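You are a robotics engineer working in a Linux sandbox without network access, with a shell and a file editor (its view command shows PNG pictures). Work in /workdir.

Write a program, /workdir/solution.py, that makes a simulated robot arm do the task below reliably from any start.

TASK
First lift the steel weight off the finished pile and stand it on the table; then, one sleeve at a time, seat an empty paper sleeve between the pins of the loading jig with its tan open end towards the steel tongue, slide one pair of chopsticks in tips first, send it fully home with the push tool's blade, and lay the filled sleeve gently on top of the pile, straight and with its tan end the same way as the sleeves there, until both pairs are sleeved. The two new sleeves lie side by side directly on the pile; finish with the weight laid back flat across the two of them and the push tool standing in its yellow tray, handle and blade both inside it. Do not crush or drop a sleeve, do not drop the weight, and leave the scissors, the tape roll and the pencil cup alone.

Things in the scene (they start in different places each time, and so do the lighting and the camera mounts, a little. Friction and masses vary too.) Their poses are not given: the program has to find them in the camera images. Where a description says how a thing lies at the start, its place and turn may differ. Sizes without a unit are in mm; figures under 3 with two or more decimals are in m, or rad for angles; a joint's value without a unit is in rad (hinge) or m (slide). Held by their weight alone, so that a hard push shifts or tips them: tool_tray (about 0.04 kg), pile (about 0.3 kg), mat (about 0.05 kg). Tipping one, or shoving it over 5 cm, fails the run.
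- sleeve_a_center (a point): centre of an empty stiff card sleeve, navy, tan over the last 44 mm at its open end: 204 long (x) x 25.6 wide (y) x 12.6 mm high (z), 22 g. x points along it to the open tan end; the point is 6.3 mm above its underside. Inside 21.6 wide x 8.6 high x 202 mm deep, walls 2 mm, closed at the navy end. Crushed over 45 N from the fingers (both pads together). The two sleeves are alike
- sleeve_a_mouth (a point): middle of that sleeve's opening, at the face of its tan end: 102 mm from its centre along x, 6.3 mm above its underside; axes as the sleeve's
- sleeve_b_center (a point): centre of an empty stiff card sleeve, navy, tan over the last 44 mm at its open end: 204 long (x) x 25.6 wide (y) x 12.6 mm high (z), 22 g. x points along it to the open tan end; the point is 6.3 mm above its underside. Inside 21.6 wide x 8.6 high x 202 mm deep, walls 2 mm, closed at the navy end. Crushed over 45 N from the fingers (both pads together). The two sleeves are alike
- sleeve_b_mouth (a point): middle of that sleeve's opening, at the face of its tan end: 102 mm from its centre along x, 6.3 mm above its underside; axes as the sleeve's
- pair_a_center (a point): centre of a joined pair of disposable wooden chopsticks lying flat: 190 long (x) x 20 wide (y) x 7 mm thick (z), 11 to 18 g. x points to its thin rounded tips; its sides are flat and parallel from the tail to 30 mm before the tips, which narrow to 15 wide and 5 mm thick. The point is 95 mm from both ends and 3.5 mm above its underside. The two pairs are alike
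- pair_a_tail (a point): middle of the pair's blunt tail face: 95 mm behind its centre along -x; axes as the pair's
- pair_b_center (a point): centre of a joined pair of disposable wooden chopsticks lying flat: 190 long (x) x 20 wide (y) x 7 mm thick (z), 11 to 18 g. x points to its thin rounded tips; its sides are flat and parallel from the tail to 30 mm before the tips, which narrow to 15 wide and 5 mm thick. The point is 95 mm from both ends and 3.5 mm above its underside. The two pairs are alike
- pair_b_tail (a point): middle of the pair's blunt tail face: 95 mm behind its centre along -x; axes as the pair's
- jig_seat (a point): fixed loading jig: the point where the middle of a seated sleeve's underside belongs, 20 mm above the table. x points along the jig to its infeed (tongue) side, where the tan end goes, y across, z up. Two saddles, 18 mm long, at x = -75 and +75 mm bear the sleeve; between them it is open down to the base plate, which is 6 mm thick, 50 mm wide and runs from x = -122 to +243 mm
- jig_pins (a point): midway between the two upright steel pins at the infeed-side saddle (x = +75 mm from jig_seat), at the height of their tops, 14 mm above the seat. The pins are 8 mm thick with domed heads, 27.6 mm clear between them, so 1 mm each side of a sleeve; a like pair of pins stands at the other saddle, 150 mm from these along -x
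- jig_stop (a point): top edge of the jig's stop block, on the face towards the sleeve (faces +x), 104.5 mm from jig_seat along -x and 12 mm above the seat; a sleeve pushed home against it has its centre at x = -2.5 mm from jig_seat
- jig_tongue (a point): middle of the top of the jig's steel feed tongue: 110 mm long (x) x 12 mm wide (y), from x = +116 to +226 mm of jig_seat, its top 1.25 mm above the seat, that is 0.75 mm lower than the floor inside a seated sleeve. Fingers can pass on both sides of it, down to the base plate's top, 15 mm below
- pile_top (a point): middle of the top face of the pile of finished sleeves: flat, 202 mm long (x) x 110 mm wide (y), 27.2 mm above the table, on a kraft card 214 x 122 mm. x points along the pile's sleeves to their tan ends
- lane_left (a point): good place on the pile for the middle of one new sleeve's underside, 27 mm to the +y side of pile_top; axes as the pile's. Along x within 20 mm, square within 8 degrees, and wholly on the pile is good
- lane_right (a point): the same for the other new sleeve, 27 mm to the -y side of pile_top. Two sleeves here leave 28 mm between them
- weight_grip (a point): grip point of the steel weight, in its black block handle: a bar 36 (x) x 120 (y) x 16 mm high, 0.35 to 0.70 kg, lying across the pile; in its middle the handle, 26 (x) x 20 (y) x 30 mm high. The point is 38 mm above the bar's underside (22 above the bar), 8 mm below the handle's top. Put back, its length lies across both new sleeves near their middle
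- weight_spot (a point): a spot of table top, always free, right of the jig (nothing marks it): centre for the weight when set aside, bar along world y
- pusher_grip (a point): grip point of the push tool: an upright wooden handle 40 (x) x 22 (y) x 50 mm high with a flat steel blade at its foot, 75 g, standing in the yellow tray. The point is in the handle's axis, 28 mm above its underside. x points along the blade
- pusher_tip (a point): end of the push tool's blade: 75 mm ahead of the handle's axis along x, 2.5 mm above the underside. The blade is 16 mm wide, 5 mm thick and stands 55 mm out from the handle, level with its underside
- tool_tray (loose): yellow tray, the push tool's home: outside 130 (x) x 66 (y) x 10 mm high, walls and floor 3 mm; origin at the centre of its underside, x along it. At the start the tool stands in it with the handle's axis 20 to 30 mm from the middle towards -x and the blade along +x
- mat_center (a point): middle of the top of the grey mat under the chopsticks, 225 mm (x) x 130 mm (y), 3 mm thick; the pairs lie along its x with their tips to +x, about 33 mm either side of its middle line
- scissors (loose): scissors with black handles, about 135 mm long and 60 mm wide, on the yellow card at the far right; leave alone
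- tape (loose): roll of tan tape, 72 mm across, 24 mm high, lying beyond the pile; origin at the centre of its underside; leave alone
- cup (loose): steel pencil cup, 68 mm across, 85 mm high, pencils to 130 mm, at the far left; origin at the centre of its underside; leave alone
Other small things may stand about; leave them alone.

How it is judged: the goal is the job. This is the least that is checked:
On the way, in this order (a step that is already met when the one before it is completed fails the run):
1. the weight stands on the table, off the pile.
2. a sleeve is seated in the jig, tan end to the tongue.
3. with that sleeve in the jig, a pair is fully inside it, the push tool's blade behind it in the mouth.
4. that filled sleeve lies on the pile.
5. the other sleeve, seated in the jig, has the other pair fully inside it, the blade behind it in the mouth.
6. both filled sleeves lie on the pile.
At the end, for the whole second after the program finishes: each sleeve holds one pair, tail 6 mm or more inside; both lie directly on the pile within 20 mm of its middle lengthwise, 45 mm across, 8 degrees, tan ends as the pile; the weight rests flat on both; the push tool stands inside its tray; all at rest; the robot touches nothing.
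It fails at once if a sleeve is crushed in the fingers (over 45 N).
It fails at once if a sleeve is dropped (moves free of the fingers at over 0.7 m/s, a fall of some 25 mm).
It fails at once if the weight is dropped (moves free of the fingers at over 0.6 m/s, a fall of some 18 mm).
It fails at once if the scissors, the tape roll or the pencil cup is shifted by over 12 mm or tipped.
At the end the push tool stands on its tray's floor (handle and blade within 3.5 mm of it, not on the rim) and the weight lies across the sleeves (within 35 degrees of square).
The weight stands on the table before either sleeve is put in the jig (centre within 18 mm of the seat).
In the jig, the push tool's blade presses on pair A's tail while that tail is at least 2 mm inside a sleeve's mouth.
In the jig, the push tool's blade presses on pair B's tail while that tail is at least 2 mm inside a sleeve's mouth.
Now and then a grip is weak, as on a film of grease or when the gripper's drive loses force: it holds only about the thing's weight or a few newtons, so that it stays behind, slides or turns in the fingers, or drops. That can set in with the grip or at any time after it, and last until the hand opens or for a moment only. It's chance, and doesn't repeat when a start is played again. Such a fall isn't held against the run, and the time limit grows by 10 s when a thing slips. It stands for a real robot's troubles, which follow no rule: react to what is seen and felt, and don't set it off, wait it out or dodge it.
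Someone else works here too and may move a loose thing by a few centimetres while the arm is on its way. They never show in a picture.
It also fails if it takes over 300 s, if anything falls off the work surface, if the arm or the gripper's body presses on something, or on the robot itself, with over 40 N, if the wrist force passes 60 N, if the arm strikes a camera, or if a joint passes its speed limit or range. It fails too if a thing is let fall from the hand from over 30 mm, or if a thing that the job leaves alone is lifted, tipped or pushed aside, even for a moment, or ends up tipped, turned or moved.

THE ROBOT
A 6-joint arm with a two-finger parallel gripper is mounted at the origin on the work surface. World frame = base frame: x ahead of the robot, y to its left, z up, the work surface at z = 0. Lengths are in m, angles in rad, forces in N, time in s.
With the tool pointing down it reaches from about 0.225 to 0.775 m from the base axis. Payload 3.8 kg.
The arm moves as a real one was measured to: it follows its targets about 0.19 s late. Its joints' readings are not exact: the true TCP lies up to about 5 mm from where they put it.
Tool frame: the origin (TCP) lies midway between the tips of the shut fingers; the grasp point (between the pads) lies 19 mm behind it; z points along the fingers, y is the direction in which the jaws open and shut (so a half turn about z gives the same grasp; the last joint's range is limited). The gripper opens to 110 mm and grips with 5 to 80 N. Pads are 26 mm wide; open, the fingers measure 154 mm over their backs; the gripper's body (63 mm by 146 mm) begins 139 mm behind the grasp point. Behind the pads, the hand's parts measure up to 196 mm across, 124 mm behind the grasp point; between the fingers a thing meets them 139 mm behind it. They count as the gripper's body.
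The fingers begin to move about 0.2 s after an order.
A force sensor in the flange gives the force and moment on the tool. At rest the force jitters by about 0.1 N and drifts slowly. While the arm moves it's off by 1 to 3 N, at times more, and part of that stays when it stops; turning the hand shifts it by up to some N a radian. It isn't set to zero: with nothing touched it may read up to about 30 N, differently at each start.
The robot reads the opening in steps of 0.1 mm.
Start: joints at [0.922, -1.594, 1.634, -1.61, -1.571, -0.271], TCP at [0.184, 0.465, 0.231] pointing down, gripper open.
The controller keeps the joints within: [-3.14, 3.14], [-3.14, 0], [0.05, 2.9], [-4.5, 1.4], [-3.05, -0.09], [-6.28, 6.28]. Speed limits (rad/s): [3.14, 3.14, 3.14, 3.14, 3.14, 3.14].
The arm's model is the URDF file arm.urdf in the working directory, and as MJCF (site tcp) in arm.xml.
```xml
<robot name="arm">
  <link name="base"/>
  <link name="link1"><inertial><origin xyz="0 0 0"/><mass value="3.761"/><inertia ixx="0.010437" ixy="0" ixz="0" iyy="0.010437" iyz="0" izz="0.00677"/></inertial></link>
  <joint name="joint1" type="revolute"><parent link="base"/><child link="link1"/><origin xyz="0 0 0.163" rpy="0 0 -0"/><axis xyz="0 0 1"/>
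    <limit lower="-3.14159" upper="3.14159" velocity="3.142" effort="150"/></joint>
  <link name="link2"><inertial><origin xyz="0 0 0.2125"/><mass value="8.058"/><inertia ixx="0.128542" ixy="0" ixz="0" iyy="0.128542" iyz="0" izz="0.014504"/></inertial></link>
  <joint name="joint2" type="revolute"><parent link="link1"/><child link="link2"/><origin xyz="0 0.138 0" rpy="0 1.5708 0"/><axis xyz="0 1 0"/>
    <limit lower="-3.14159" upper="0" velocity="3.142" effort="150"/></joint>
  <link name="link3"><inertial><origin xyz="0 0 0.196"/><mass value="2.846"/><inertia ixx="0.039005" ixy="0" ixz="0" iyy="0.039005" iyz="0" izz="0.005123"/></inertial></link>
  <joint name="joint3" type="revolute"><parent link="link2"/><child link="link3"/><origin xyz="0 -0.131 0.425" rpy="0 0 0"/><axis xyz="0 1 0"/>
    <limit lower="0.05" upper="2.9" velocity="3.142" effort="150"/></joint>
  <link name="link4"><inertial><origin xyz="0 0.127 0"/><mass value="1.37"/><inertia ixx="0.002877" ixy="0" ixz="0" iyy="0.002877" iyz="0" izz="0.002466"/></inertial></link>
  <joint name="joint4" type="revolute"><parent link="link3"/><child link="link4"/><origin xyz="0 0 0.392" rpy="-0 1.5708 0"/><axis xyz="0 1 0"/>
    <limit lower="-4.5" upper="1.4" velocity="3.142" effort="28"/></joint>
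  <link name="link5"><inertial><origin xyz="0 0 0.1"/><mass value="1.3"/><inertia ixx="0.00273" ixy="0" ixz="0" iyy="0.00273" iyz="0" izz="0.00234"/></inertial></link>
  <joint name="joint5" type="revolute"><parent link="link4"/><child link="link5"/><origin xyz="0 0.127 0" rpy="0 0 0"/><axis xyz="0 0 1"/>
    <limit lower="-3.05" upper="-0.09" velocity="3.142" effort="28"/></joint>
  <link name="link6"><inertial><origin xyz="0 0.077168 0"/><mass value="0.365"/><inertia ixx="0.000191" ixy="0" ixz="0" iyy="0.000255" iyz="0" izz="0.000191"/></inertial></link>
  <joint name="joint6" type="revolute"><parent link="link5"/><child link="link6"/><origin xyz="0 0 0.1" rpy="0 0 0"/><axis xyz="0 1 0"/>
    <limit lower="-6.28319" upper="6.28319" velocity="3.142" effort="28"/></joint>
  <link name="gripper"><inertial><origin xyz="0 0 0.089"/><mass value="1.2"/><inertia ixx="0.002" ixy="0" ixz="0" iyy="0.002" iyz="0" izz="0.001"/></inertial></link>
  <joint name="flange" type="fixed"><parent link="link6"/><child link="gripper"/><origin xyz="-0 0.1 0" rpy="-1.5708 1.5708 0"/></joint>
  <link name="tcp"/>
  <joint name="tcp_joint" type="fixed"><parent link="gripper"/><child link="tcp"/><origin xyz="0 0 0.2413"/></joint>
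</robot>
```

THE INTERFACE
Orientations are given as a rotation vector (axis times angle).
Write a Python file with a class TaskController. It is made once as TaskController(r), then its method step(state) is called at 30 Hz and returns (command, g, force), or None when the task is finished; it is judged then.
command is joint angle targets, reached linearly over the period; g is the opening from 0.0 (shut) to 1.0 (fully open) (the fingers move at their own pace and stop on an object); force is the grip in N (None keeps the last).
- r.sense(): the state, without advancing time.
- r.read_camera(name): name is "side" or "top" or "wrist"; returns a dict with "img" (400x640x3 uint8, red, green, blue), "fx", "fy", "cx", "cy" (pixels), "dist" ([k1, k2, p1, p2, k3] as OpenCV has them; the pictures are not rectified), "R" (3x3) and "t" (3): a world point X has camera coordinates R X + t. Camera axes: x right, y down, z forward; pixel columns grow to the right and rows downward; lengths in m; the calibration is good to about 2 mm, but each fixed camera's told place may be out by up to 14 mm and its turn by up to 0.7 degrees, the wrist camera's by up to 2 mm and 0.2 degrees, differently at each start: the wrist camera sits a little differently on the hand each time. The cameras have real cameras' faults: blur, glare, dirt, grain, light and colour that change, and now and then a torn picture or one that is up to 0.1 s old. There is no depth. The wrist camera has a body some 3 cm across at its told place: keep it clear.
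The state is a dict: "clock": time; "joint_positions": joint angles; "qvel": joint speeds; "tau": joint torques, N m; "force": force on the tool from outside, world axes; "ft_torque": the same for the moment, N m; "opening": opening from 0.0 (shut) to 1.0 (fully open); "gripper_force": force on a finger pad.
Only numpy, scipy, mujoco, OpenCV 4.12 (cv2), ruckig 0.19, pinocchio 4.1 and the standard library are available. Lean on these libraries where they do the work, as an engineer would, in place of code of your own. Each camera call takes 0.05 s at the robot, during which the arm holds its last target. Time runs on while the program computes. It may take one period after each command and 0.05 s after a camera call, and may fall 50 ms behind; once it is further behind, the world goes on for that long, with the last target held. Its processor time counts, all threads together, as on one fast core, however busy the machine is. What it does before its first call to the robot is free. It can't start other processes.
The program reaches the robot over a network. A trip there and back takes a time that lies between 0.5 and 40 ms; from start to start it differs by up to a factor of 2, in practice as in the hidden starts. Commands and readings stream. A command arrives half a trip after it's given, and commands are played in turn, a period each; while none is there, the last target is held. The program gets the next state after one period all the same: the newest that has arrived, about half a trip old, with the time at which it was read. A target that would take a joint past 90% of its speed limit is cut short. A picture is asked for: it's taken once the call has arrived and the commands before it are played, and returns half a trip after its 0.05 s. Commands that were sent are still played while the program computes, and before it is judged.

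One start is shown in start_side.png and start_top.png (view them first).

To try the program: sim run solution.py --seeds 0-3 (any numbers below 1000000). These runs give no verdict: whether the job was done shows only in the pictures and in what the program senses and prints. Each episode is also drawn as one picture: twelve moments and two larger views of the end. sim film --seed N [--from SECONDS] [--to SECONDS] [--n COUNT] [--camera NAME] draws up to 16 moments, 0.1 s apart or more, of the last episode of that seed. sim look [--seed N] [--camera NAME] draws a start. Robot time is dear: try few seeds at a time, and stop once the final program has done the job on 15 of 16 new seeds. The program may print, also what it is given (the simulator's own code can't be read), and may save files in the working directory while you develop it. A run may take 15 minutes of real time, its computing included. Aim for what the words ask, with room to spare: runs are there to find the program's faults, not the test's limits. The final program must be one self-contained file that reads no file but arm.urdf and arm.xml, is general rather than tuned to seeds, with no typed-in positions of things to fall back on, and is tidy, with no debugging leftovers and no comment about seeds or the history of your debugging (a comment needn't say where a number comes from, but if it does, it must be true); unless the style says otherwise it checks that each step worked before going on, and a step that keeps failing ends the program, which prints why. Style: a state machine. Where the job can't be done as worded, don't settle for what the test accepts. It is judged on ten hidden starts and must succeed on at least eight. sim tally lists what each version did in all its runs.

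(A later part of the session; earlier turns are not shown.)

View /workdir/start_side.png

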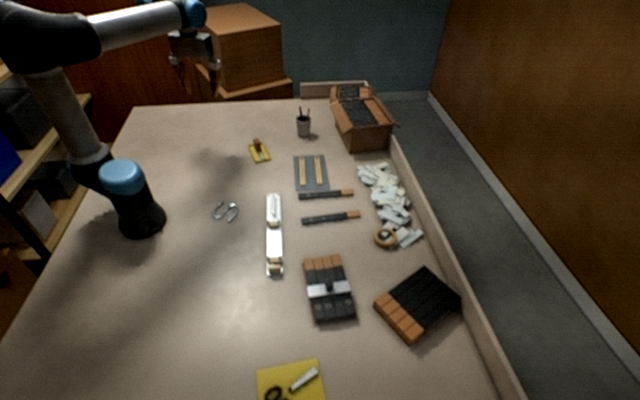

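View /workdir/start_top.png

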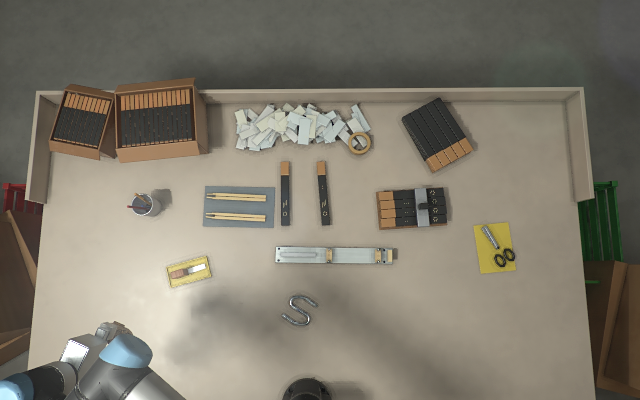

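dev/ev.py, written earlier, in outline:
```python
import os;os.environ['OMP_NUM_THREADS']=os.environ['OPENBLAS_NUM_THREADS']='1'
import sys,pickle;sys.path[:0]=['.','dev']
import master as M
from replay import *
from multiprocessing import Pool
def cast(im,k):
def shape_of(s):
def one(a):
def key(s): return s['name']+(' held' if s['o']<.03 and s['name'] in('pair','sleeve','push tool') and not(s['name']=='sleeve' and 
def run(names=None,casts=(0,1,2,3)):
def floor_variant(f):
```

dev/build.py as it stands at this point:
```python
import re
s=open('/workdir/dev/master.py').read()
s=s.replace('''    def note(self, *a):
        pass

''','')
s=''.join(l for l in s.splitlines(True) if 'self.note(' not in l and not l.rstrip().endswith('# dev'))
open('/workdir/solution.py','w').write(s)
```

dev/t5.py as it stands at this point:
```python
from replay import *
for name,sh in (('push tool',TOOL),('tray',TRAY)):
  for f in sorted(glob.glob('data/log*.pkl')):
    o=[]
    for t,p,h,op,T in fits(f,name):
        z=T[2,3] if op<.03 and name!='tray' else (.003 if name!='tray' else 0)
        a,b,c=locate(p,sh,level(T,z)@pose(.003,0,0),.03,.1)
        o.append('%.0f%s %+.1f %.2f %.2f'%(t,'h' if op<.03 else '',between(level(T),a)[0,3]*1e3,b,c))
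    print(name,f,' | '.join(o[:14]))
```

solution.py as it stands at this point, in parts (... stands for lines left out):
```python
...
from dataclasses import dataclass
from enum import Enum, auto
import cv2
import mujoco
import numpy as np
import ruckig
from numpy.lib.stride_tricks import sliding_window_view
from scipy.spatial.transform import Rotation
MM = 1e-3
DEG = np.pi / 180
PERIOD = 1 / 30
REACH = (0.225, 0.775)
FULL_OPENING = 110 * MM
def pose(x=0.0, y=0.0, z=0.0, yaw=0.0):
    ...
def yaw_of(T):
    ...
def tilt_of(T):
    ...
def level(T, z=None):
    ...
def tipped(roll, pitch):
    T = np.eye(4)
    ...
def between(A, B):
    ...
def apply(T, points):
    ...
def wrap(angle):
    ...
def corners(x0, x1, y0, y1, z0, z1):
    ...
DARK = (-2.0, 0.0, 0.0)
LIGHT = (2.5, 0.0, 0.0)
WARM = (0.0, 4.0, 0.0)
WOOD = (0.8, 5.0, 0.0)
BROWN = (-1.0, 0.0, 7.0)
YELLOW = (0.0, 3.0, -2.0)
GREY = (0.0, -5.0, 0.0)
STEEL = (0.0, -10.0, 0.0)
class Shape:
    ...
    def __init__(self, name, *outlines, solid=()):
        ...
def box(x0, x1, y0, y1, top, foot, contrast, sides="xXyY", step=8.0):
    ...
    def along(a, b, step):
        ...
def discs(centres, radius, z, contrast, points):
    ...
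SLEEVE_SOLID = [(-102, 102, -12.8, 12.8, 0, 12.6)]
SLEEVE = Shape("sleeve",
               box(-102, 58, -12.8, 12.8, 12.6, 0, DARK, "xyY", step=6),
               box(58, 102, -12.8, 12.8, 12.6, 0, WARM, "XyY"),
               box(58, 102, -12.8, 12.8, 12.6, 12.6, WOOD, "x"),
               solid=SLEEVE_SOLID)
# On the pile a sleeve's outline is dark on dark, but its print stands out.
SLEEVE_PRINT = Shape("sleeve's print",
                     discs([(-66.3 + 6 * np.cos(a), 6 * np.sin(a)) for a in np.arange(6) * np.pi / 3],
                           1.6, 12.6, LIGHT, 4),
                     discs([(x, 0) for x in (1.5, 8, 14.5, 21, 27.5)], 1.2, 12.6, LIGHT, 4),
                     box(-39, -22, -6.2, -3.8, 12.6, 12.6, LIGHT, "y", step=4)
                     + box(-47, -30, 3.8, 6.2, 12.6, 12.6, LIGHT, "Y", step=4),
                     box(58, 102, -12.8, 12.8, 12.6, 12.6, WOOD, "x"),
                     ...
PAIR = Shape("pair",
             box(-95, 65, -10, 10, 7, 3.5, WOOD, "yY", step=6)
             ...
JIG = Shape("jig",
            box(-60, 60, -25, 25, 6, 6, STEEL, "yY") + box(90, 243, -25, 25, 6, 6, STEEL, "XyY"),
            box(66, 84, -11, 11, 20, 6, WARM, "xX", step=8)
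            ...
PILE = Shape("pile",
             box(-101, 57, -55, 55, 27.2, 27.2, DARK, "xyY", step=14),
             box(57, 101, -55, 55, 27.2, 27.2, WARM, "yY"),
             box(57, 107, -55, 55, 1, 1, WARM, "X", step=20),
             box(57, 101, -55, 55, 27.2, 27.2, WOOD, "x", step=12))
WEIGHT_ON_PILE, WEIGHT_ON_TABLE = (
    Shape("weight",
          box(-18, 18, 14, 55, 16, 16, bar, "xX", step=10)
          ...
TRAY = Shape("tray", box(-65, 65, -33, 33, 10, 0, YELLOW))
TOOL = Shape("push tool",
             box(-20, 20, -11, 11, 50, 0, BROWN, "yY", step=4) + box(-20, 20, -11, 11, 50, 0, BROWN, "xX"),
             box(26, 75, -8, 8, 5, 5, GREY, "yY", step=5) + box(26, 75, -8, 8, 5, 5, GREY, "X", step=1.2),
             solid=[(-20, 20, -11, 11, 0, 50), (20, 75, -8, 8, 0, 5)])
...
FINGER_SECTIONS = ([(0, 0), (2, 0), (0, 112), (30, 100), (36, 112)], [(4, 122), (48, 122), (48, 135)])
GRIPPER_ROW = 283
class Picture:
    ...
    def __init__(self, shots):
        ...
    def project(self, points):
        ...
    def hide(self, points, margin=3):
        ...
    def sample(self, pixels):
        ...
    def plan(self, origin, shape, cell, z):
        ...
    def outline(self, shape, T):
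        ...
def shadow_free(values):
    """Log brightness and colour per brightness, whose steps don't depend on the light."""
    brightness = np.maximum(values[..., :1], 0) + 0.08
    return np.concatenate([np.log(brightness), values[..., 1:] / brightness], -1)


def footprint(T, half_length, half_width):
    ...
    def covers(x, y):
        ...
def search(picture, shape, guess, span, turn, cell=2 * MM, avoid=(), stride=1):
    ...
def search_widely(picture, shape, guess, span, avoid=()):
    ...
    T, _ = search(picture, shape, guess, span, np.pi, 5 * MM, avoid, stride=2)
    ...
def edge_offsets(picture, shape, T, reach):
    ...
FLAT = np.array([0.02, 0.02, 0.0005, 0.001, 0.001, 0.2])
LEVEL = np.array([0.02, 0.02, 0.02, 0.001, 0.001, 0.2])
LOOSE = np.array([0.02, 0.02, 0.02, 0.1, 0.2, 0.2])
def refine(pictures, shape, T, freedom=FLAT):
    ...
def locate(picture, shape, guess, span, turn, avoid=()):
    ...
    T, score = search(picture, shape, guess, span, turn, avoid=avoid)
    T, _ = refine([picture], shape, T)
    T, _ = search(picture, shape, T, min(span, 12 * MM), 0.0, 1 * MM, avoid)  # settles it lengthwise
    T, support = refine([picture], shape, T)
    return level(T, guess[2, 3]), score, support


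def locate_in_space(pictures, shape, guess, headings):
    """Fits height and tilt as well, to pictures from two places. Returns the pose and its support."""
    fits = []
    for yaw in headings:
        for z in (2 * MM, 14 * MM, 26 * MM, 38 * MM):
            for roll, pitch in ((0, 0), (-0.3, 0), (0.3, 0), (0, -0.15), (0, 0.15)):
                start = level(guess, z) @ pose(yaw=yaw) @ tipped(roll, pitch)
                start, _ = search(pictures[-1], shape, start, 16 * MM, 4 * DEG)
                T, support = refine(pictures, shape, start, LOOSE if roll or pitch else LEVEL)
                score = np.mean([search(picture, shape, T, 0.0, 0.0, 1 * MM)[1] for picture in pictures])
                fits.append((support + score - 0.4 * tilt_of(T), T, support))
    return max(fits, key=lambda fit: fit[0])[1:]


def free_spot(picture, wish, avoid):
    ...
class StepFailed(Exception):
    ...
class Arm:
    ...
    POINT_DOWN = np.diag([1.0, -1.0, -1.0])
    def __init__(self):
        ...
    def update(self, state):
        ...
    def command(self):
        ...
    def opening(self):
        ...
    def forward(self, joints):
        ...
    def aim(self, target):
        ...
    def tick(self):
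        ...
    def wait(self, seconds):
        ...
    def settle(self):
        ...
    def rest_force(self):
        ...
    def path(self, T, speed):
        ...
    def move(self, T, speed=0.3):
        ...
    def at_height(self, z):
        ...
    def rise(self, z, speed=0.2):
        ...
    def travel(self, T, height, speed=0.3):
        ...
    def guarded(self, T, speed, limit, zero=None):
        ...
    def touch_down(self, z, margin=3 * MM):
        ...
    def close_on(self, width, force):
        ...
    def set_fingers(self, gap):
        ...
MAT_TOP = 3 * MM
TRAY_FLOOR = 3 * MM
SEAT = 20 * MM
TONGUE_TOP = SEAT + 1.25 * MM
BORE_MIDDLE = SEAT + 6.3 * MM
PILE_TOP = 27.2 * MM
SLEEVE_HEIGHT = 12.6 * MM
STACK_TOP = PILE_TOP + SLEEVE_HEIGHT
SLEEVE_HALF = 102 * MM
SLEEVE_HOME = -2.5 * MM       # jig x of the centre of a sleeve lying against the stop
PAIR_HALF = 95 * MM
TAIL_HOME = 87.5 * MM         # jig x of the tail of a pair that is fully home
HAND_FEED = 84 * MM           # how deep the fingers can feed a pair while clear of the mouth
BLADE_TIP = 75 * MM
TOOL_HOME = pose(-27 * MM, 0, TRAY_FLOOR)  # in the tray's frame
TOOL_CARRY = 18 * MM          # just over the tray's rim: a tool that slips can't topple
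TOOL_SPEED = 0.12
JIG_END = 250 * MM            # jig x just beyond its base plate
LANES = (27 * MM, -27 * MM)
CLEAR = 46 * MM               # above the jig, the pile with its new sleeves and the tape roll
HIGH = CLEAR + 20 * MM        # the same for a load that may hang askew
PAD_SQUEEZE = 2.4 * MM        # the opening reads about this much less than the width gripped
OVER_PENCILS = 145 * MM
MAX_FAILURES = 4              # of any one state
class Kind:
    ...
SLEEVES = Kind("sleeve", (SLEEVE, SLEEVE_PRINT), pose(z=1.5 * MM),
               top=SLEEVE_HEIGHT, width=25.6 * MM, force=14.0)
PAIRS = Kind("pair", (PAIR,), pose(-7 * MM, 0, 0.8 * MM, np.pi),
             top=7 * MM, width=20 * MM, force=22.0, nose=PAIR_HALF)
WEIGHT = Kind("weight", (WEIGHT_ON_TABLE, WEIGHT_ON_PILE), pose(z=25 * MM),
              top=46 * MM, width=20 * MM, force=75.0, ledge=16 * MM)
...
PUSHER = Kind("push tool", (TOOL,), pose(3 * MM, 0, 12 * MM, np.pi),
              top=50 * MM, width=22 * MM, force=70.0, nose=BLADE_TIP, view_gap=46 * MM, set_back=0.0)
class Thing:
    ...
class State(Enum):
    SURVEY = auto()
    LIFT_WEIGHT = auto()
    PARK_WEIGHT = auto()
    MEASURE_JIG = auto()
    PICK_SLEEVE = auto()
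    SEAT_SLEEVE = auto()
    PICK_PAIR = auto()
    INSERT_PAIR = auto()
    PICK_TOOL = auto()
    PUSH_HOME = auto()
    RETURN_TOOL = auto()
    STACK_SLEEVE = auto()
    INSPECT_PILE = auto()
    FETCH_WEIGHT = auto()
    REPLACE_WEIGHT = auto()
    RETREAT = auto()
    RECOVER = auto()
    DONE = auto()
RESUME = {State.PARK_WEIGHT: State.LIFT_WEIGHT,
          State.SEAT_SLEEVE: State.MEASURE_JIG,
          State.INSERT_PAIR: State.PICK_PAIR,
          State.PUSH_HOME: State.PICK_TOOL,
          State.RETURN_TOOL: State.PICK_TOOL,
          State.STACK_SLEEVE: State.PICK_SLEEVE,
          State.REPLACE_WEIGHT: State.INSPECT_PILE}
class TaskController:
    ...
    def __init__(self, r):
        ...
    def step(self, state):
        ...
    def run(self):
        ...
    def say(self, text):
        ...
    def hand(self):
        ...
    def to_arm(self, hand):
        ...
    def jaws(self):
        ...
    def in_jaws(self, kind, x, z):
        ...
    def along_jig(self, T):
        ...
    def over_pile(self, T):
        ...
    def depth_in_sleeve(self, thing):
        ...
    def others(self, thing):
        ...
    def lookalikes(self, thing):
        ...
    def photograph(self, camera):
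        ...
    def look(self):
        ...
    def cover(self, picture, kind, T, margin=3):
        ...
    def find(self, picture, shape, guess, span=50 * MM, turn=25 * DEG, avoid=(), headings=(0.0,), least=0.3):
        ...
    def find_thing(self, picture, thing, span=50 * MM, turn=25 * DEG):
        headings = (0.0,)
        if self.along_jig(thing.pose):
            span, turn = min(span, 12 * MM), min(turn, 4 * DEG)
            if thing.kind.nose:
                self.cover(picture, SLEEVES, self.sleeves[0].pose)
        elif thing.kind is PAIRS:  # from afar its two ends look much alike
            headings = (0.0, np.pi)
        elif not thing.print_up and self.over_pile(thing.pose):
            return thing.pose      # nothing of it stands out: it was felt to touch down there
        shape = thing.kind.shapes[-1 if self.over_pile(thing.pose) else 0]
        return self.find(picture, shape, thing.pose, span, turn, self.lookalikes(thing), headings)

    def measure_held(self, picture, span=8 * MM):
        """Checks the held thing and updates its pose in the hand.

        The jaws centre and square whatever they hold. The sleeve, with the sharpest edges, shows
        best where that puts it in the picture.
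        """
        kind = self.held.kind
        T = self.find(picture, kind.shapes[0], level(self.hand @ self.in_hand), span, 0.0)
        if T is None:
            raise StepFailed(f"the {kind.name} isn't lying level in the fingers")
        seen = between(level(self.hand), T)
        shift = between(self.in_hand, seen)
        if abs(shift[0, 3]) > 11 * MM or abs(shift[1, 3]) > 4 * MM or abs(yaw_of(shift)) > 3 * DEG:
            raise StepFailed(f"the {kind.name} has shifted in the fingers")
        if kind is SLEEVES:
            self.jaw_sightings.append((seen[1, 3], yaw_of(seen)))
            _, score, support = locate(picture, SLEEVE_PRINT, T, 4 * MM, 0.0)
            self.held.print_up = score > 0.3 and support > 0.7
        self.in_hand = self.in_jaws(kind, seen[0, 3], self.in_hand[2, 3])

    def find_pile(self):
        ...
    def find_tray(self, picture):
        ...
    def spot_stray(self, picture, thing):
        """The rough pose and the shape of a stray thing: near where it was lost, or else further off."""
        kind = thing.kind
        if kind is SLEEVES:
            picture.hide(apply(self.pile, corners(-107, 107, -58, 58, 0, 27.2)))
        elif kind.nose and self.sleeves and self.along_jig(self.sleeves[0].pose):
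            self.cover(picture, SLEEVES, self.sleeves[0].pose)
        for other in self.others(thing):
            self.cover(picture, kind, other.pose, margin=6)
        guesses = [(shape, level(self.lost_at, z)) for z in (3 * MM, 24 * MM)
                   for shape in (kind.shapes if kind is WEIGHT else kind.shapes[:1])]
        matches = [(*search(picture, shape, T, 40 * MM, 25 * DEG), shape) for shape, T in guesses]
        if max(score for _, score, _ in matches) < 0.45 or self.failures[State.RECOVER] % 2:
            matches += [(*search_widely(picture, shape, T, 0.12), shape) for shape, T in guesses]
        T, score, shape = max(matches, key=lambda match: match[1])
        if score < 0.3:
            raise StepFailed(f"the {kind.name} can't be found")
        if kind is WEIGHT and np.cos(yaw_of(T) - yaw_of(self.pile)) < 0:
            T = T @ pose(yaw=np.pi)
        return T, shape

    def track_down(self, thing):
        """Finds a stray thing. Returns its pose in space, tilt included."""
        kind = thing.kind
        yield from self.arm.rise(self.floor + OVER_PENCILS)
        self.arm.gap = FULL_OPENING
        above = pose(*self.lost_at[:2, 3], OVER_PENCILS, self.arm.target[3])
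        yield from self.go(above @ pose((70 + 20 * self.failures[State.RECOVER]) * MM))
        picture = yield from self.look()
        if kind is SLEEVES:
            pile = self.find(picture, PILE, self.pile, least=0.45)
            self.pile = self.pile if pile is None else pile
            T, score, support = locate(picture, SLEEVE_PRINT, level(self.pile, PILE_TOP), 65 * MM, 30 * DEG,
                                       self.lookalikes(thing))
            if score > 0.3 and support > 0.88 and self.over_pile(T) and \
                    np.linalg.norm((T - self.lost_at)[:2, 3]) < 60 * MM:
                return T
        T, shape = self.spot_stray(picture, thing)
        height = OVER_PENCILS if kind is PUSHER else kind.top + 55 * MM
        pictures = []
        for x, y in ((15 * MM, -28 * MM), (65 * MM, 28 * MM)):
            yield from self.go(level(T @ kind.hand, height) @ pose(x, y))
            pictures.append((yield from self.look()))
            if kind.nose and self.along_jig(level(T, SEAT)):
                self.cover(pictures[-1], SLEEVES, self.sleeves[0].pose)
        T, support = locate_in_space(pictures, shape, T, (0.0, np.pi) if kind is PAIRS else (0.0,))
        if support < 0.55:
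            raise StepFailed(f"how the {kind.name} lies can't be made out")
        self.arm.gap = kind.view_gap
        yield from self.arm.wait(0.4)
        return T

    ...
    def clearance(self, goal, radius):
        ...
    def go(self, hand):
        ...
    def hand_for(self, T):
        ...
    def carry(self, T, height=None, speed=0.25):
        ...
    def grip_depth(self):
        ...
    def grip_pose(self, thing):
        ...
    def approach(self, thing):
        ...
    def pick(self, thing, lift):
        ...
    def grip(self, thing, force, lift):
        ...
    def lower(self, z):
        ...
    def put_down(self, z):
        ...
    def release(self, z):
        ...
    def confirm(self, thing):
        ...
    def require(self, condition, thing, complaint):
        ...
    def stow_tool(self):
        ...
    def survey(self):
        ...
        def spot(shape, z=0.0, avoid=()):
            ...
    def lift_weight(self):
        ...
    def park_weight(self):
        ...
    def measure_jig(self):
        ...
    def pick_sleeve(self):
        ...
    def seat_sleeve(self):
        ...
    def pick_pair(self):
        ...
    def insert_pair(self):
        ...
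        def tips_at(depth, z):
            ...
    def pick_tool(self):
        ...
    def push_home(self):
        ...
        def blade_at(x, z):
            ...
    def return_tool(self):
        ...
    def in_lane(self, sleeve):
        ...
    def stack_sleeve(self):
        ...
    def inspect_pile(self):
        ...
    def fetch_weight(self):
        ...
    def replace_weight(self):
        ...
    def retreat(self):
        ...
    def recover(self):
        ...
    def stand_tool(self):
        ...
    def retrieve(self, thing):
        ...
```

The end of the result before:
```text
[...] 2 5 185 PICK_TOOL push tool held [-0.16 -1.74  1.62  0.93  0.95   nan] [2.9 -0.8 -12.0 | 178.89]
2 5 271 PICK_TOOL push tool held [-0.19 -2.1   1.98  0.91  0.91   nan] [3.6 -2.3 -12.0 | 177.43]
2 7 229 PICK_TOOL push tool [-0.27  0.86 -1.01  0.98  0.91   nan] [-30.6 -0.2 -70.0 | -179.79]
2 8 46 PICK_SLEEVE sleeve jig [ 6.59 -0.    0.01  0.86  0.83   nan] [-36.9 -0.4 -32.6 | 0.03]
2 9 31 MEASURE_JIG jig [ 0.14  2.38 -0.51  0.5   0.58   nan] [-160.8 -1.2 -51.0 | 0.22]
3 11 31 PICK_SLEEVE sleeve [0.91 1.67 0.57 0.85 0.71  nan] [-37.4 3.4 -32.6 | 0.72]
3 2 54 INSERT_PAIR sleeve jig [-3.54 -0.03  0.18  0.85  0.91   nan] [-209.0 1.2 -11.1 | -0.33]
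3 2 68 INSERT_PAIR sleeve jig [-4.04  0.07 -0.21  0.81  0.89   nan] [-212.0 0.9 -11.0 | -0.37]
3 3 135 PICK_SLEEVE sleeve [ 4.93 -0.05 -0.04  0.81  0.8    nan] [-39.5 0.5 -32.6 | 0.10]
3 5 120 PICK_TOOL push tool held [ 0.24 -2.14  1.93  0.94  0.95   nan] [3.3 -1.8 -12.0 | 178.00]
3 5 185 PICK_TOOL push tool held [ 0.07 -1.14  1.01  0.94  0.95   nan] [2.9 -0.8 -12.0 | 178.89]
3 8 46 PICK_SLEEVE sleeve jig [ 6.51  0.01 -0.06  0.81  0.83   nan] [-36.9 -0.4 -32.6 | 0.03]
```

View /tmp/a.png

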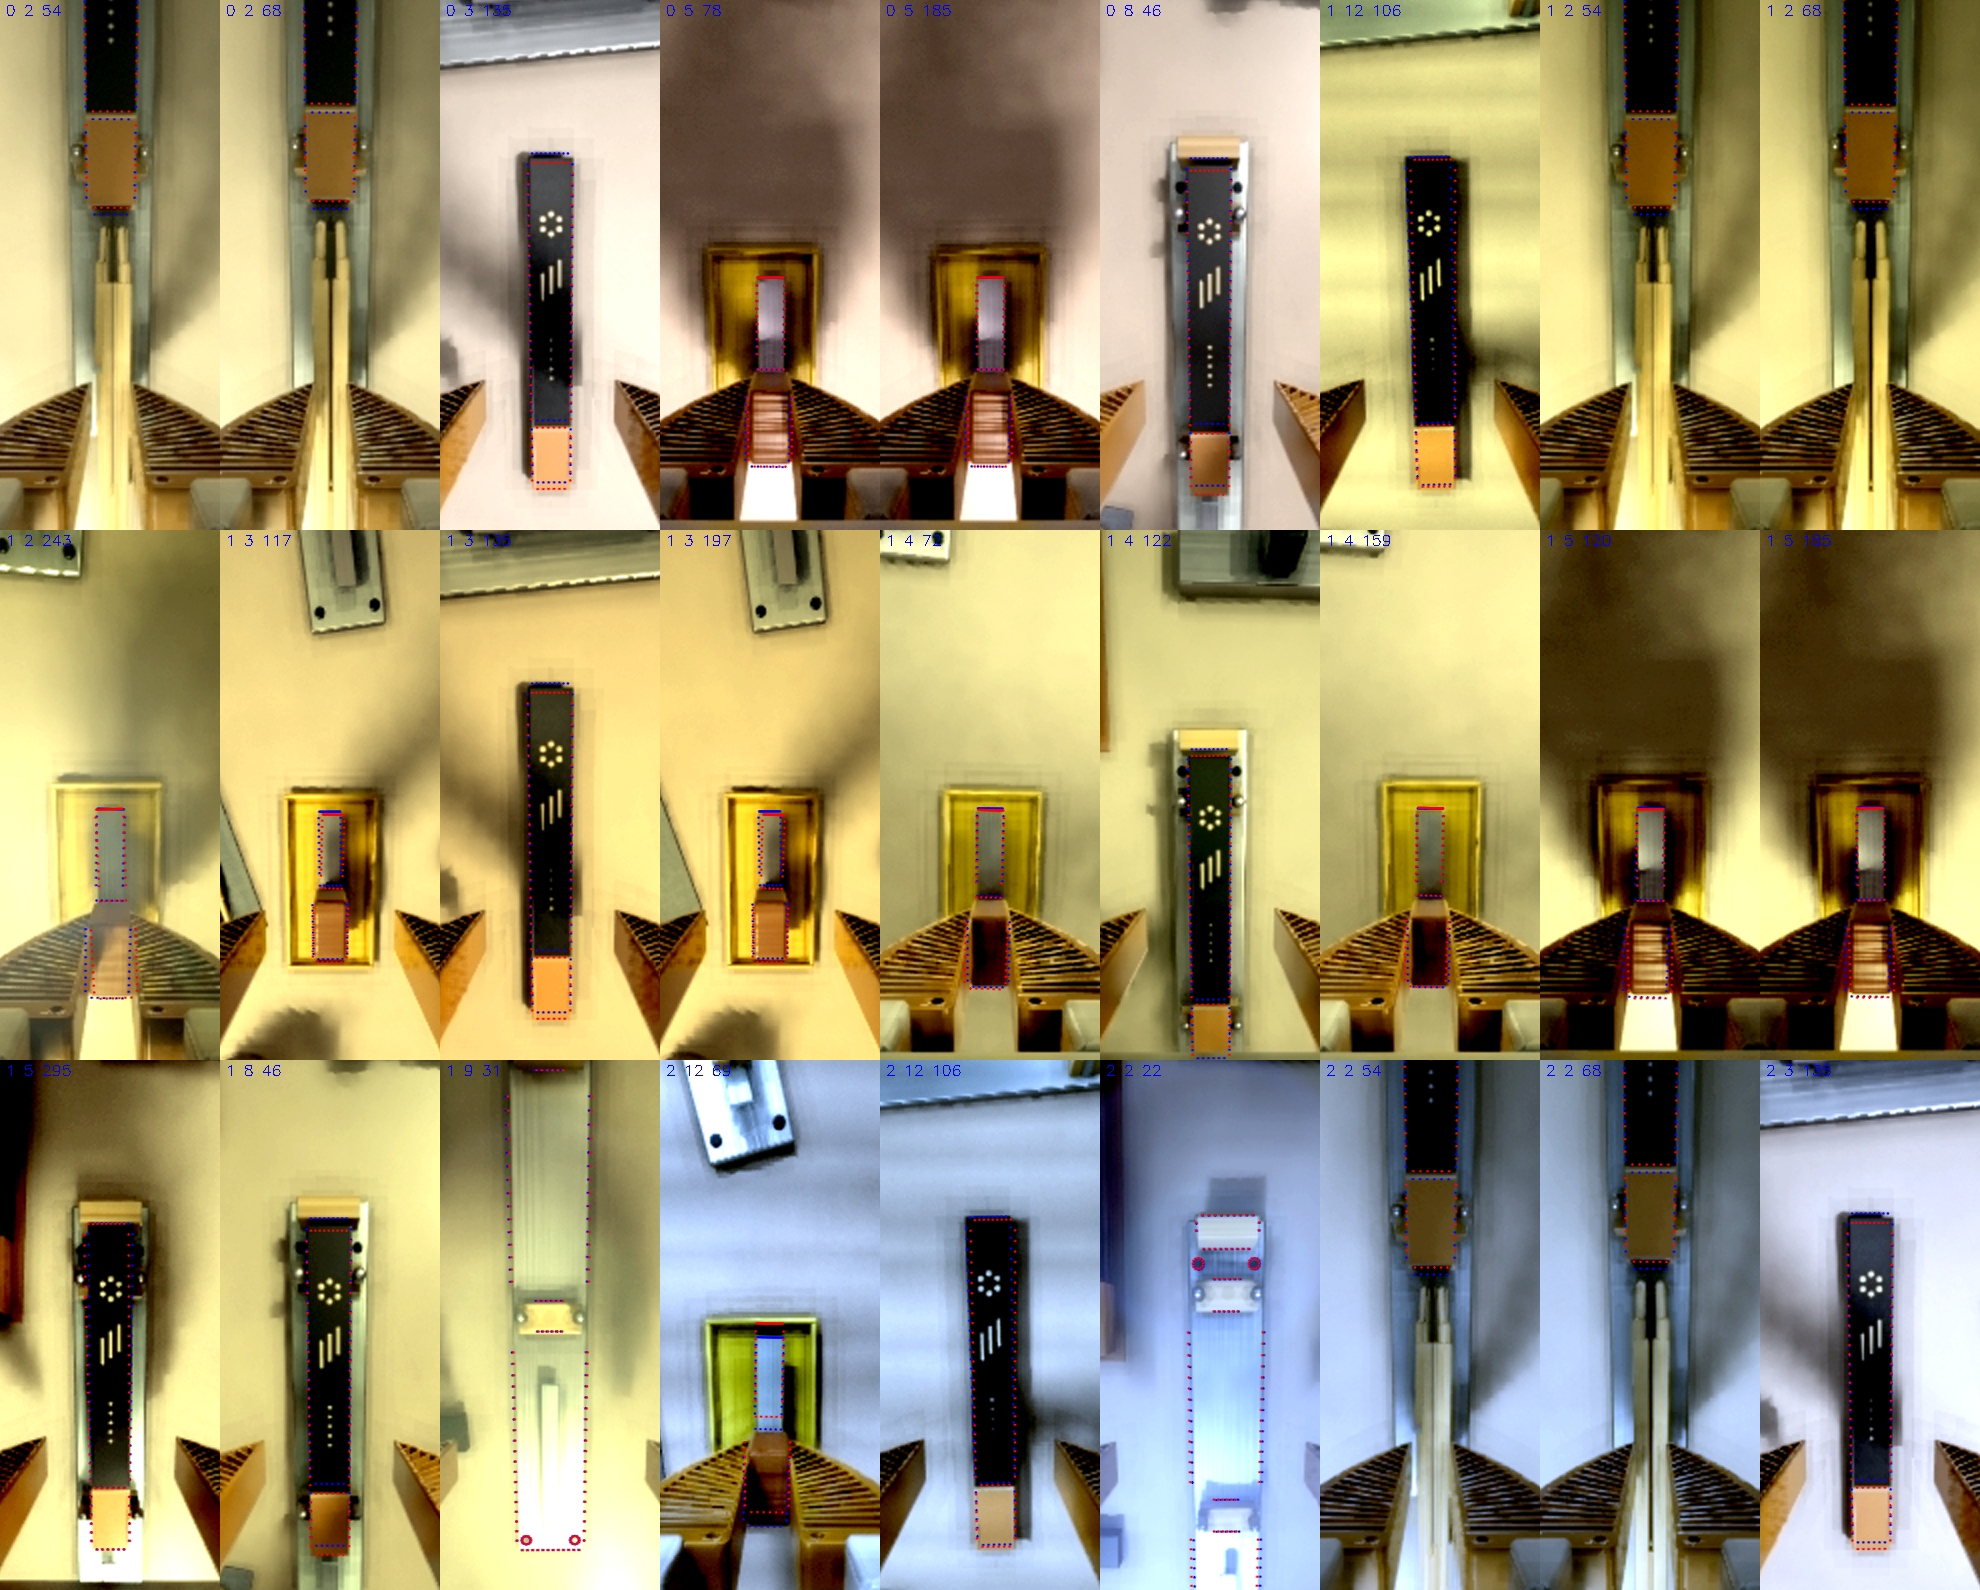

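```bash
cd /workdir && python3 - <<'P'
p='dev/master.py'; s=open(p).read()
def rep(a,b):
    global s
    assert s.count(a)==1,a
    s=s.replace(a,b)
rep('''    """Log brightness and colour per brightness, whose steps don't depend on the light."""
    brightness = np.maximum(values[..., :1], 0) + 0.08
    return np.concatenate([np.log(brightness), values[..., 1:] / brightness], -1)
''','''    """Log brightness and colour per brightness, whose steps hardly depend on the light.

    Colour bleeds into dark pixels from their neighbours, so there it isn't scaled up in full.
    """
    brightness = np.maximum(values[..., :1], 0) + 0.08
    return np.concatenate([np.log(brightness), values[..., 1:] / np.maximum(brightness, 0.5)], -1)
''')
rep('''def locate_in_space(pictures, shape, guess, headings):''','''def locate_in_space(pictures, shape, guess):''')
rep('''    for yaw in headings:
        for z in (2 * MM, 14 * MM, 26 * MM, 38 * MM):
            for roll, pitch in ((0, 0), (-0.3, 0), (0.3, 0), (0, -0.15), (0, 0.15)):
                start = level(guess, z) @ pose(yaw=yaw) @ tipped(roll, pitch)
                start, _ = search(pictures[-1], shape, start, 16 * MM, 4 * DEG)
                T, support = refine(pictures, shape, start, LOOSE if roll or pitch else LEVEL)
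                score = np.mean([search(picture, shape, T, 0.0, 0.0, 1 * MM)[1] for picture in pictures])
                fits.append((support + score - 0.4 * tilt_of(T), T, support))
''','''    for z in (2 * MM, 14 * MM, 26 * MM, 38 * MM):
        for roll, pitch in ((0, 0), (-0.3, 0), (0.3, 0), (0, -0.15), (0, 0.15)):
            start, _ = search(pictures[-1], shape, level(guess, z) @ tipped(roll, pitch), 16 * MM, 4 * DEG)
            T, support = refine(pictures, shape, start, LOOSE if roll or pitch else LEVEL)
            score = np.mean([search(picture, shape, T, 0.0, 0.0, 1 * MM)[1] for picture in pictures])
            fits.append((support + score - 0.4 * tilt_of(T), T, support))
''')
rep('''locate_in_space(pictures, shape, T, (0.0, np.pi) if kind is PAIRS else (0.0,))''','''locate_in_space(pictures, shape, T)''')
rep('''        if kind is WEIGHT and np.cos(yaw_of(T) - yaw_of(self.pile)) < 0:
            T = T @ pose(yaw=np.pi)
''','''        if kind in (WEIGHT, PAIRS) and np.cos(yaw_of(T) - yaw_of(self.lost_at)) < 0:
            T = T @ pose(yaw=np.pi)  # its ends look alike, and a short fall doesn't swap them
''')
rep('''            if thing.kind.nose:
                self.cover(picture, SLEEVES, self.sleeves[0].pose)
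        elif thing.kind is PAIRS:''','''            if thing.kind is PAIRS:  # partly in the sleeve, and faint against the steel
                self.cover(picture, SLEEVES, self.sleeves[0].pose)
                in_line = footprint(thing.pose, np.inf, 2.5 * MM)
                return self.find(picture, PAIR, thing.pose, span, turn / 4,
                                 [lambda x, y: ~in_line(x, y)], least=0.2)
        elif thing.kind is PAIRS:''')
rep('''abs(shift[1, 3]) > 4 * MM or abs(yaw_of(shift)) > 3 * DEG:''','''abs(shift[1, 3]) > 6 * MM or abs(yaw_of(shift)) > 5 * DEG:''')
open(p,'w').write(s)
P
python3 dev/build.py; cat dev/t1.py | head -40; cat > dev/ev4.py <<'P'
from ev import *
for f in sorted(__import__('glob').glob('data/log*.pkl')):
    R=load(f);state='';pics=[];last=None
    for r in R:
        if r[0]=='txt' and r[2].isupper(): state=r[2]
        if r[0]=='pic': cur=r
        if r[0]=='fit' and state=='RECOVER':
            sh=shape_of(dict(name=r[2],T=r[3]))
            if r[2]=="sleeve's print":
                print(f,'%.0f print old %.2f %.2f new'%(r[1],r[5],r[6]),np.round(M.locate(mk(cur[2]),sh,r[3],.002,0)[1:],2))
            elif r[6]==0: last=r[3];pics=[]
            elif r[5]==0:
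                pics.append(mk(cur[2]))
                if len(pics)==2:
                    T,su=M.locate_in_space(pics,sh,last)
                    print(f,'%.0f'%r[1],r[2],'old',fmt(r[3]),'%.1f %.2f'%(tilt_of(r[3])/DEG,r[6]),'new',fmt(T),'%.1f %.2f'%(tilt_of(T)/DEG,su))
P
python3 dev/ev4.py
```

```text
import sys,glob,pickle,time;sys.path.insert(0,'.')
from solution import *
np.set_printoptions(precision=4,suppress=True,linewidth=200)
P,_=pickle.load(open('data/s_49983.pkl','rb'));I=[]
for f in sorted(glob.glob('data/top/*.png')):
    k=dict(P[0]);k['img']=cv2.imread(f)[:,:,::-1].copy();im=cv2.imread(f)
    class R:
        def read_camera(s,n): return k
    c=TaskController(R());o=[]
    def note(p,sh,T,s,q):
        o.append('%s %.2f %4.0f'%(sh.name,s,yaw_of(T)/DEG))
        for u in p.project(apply(T,p.outline(sh,T))): cv2.circle(im,tuple(np.round(u).astype(int)),0,(0,0,255),-1)
    c.note=note;t=time.time()
    try:
        list(c.survey());o.append('tool %.0f'%(yaw_of(c.tool.pose)/DEG))
        cv2.circle(im,tuple(Picture([k]*3).project(c.weight.rest[:3,3]).astype(int)),20,(255,0,0),1)
    except StepFailed as e: o.append(str(e))
    print(f[-6:],' | '.join(o),'%.1f'%(time.time()-t));I.append(im[60:340,60:560])
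cv2.imwrite('/tmp/a.png',np.vstack([np.hstack(I[i:i+4]) for i in range(0,24,4)]))
data/log101.pkl 64 pair old [541.5 167.1 8.4 | 100.37] 0.0 0.78 new [538.7 167.9 6.9 | 100.22] 0.0 0.99
data/log101.pkl 96 pair old [541.6 167.1 8.8 | 100.33] 1.3 0.73 new [538.6 167.6 7.1 | 100.61] 0.0 0.97
data/log101.pkl 107 pair old [544.2 167.3 8.9 | 99.96] 0.6 0.78 new [543.2 167.7 9.9 | 101.19] 9.8 0.75
data/log101.pkl 118 pair old [546.7 167.5 8.3 | 99.95] 0.0 0.79 new [543.9 168.6 7.2 | 99.93] 0.0 0.97
data/log2.pkl 160 print old 0.50 0.97 new [0.58 0.97]
data/log5.pkl 100 push tool old [433.3 284.9 7.8 | -87.14] 6.5 0.91 new [433.3 285.0 8.0 | -87.04] 6.8 0.91
data/log5.pkl 135 print old 0.49 0.69 new [0.58 0.74]
data/log5.pkl 138 sleeve old [482.0 -129.2 2.2 | 81.93] 5.8 0.76 new [482.0 -129.1 2.2 | 81.93] 5.8 0.78
data/log5.pkl 147 print old 0.47 0.71 new [0.57 0.71]
data/log5.pkl 150 sleeve old [482.4 -131.8 0.9 | 82.12] 5.2 0.84 new [480.7 -131.8 3.4 | 82.11] 0.0 0.86
data/log6.pkl 79 push tool old [445.6 235.7 3.0 | -86.87] 0.9 0.99 new [445.6 235.7 3.0 | -86.87] 0.9 0.99
data/log6.pkl 117 print old 0.61 0.76 new [0.56 0.76]
data/log6.pkl 120 sleeve old [497.5 -167.8 4.8 | 97.76] 0.0 0.95 new [497.5 -167.8 4.8 | 97.76] 0.0 0.95
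data/log6.pkl 129 print old 0.56 0.71 new [0.58 0.71]
data/log6.pkl 132 sleeve old [497.2 -167.8 4.1 | 97.77] 0.0 0.95 new [497.3 -167.7 4.2 | 97.75] 0.7 0.96
data/log8.pkl 37 print old 0.28 0.50 new [0.07 0.67]
data/log9.pkl 96 push tool old [431.8 31.0 25.5 | -86.94] 4.0 0.57 new [431.8 31.0 25.5 | -86.94] 4.0 0.57
data/log9.pkl 152 print old 0.57 1.00 new [0.58 1.  ]
```

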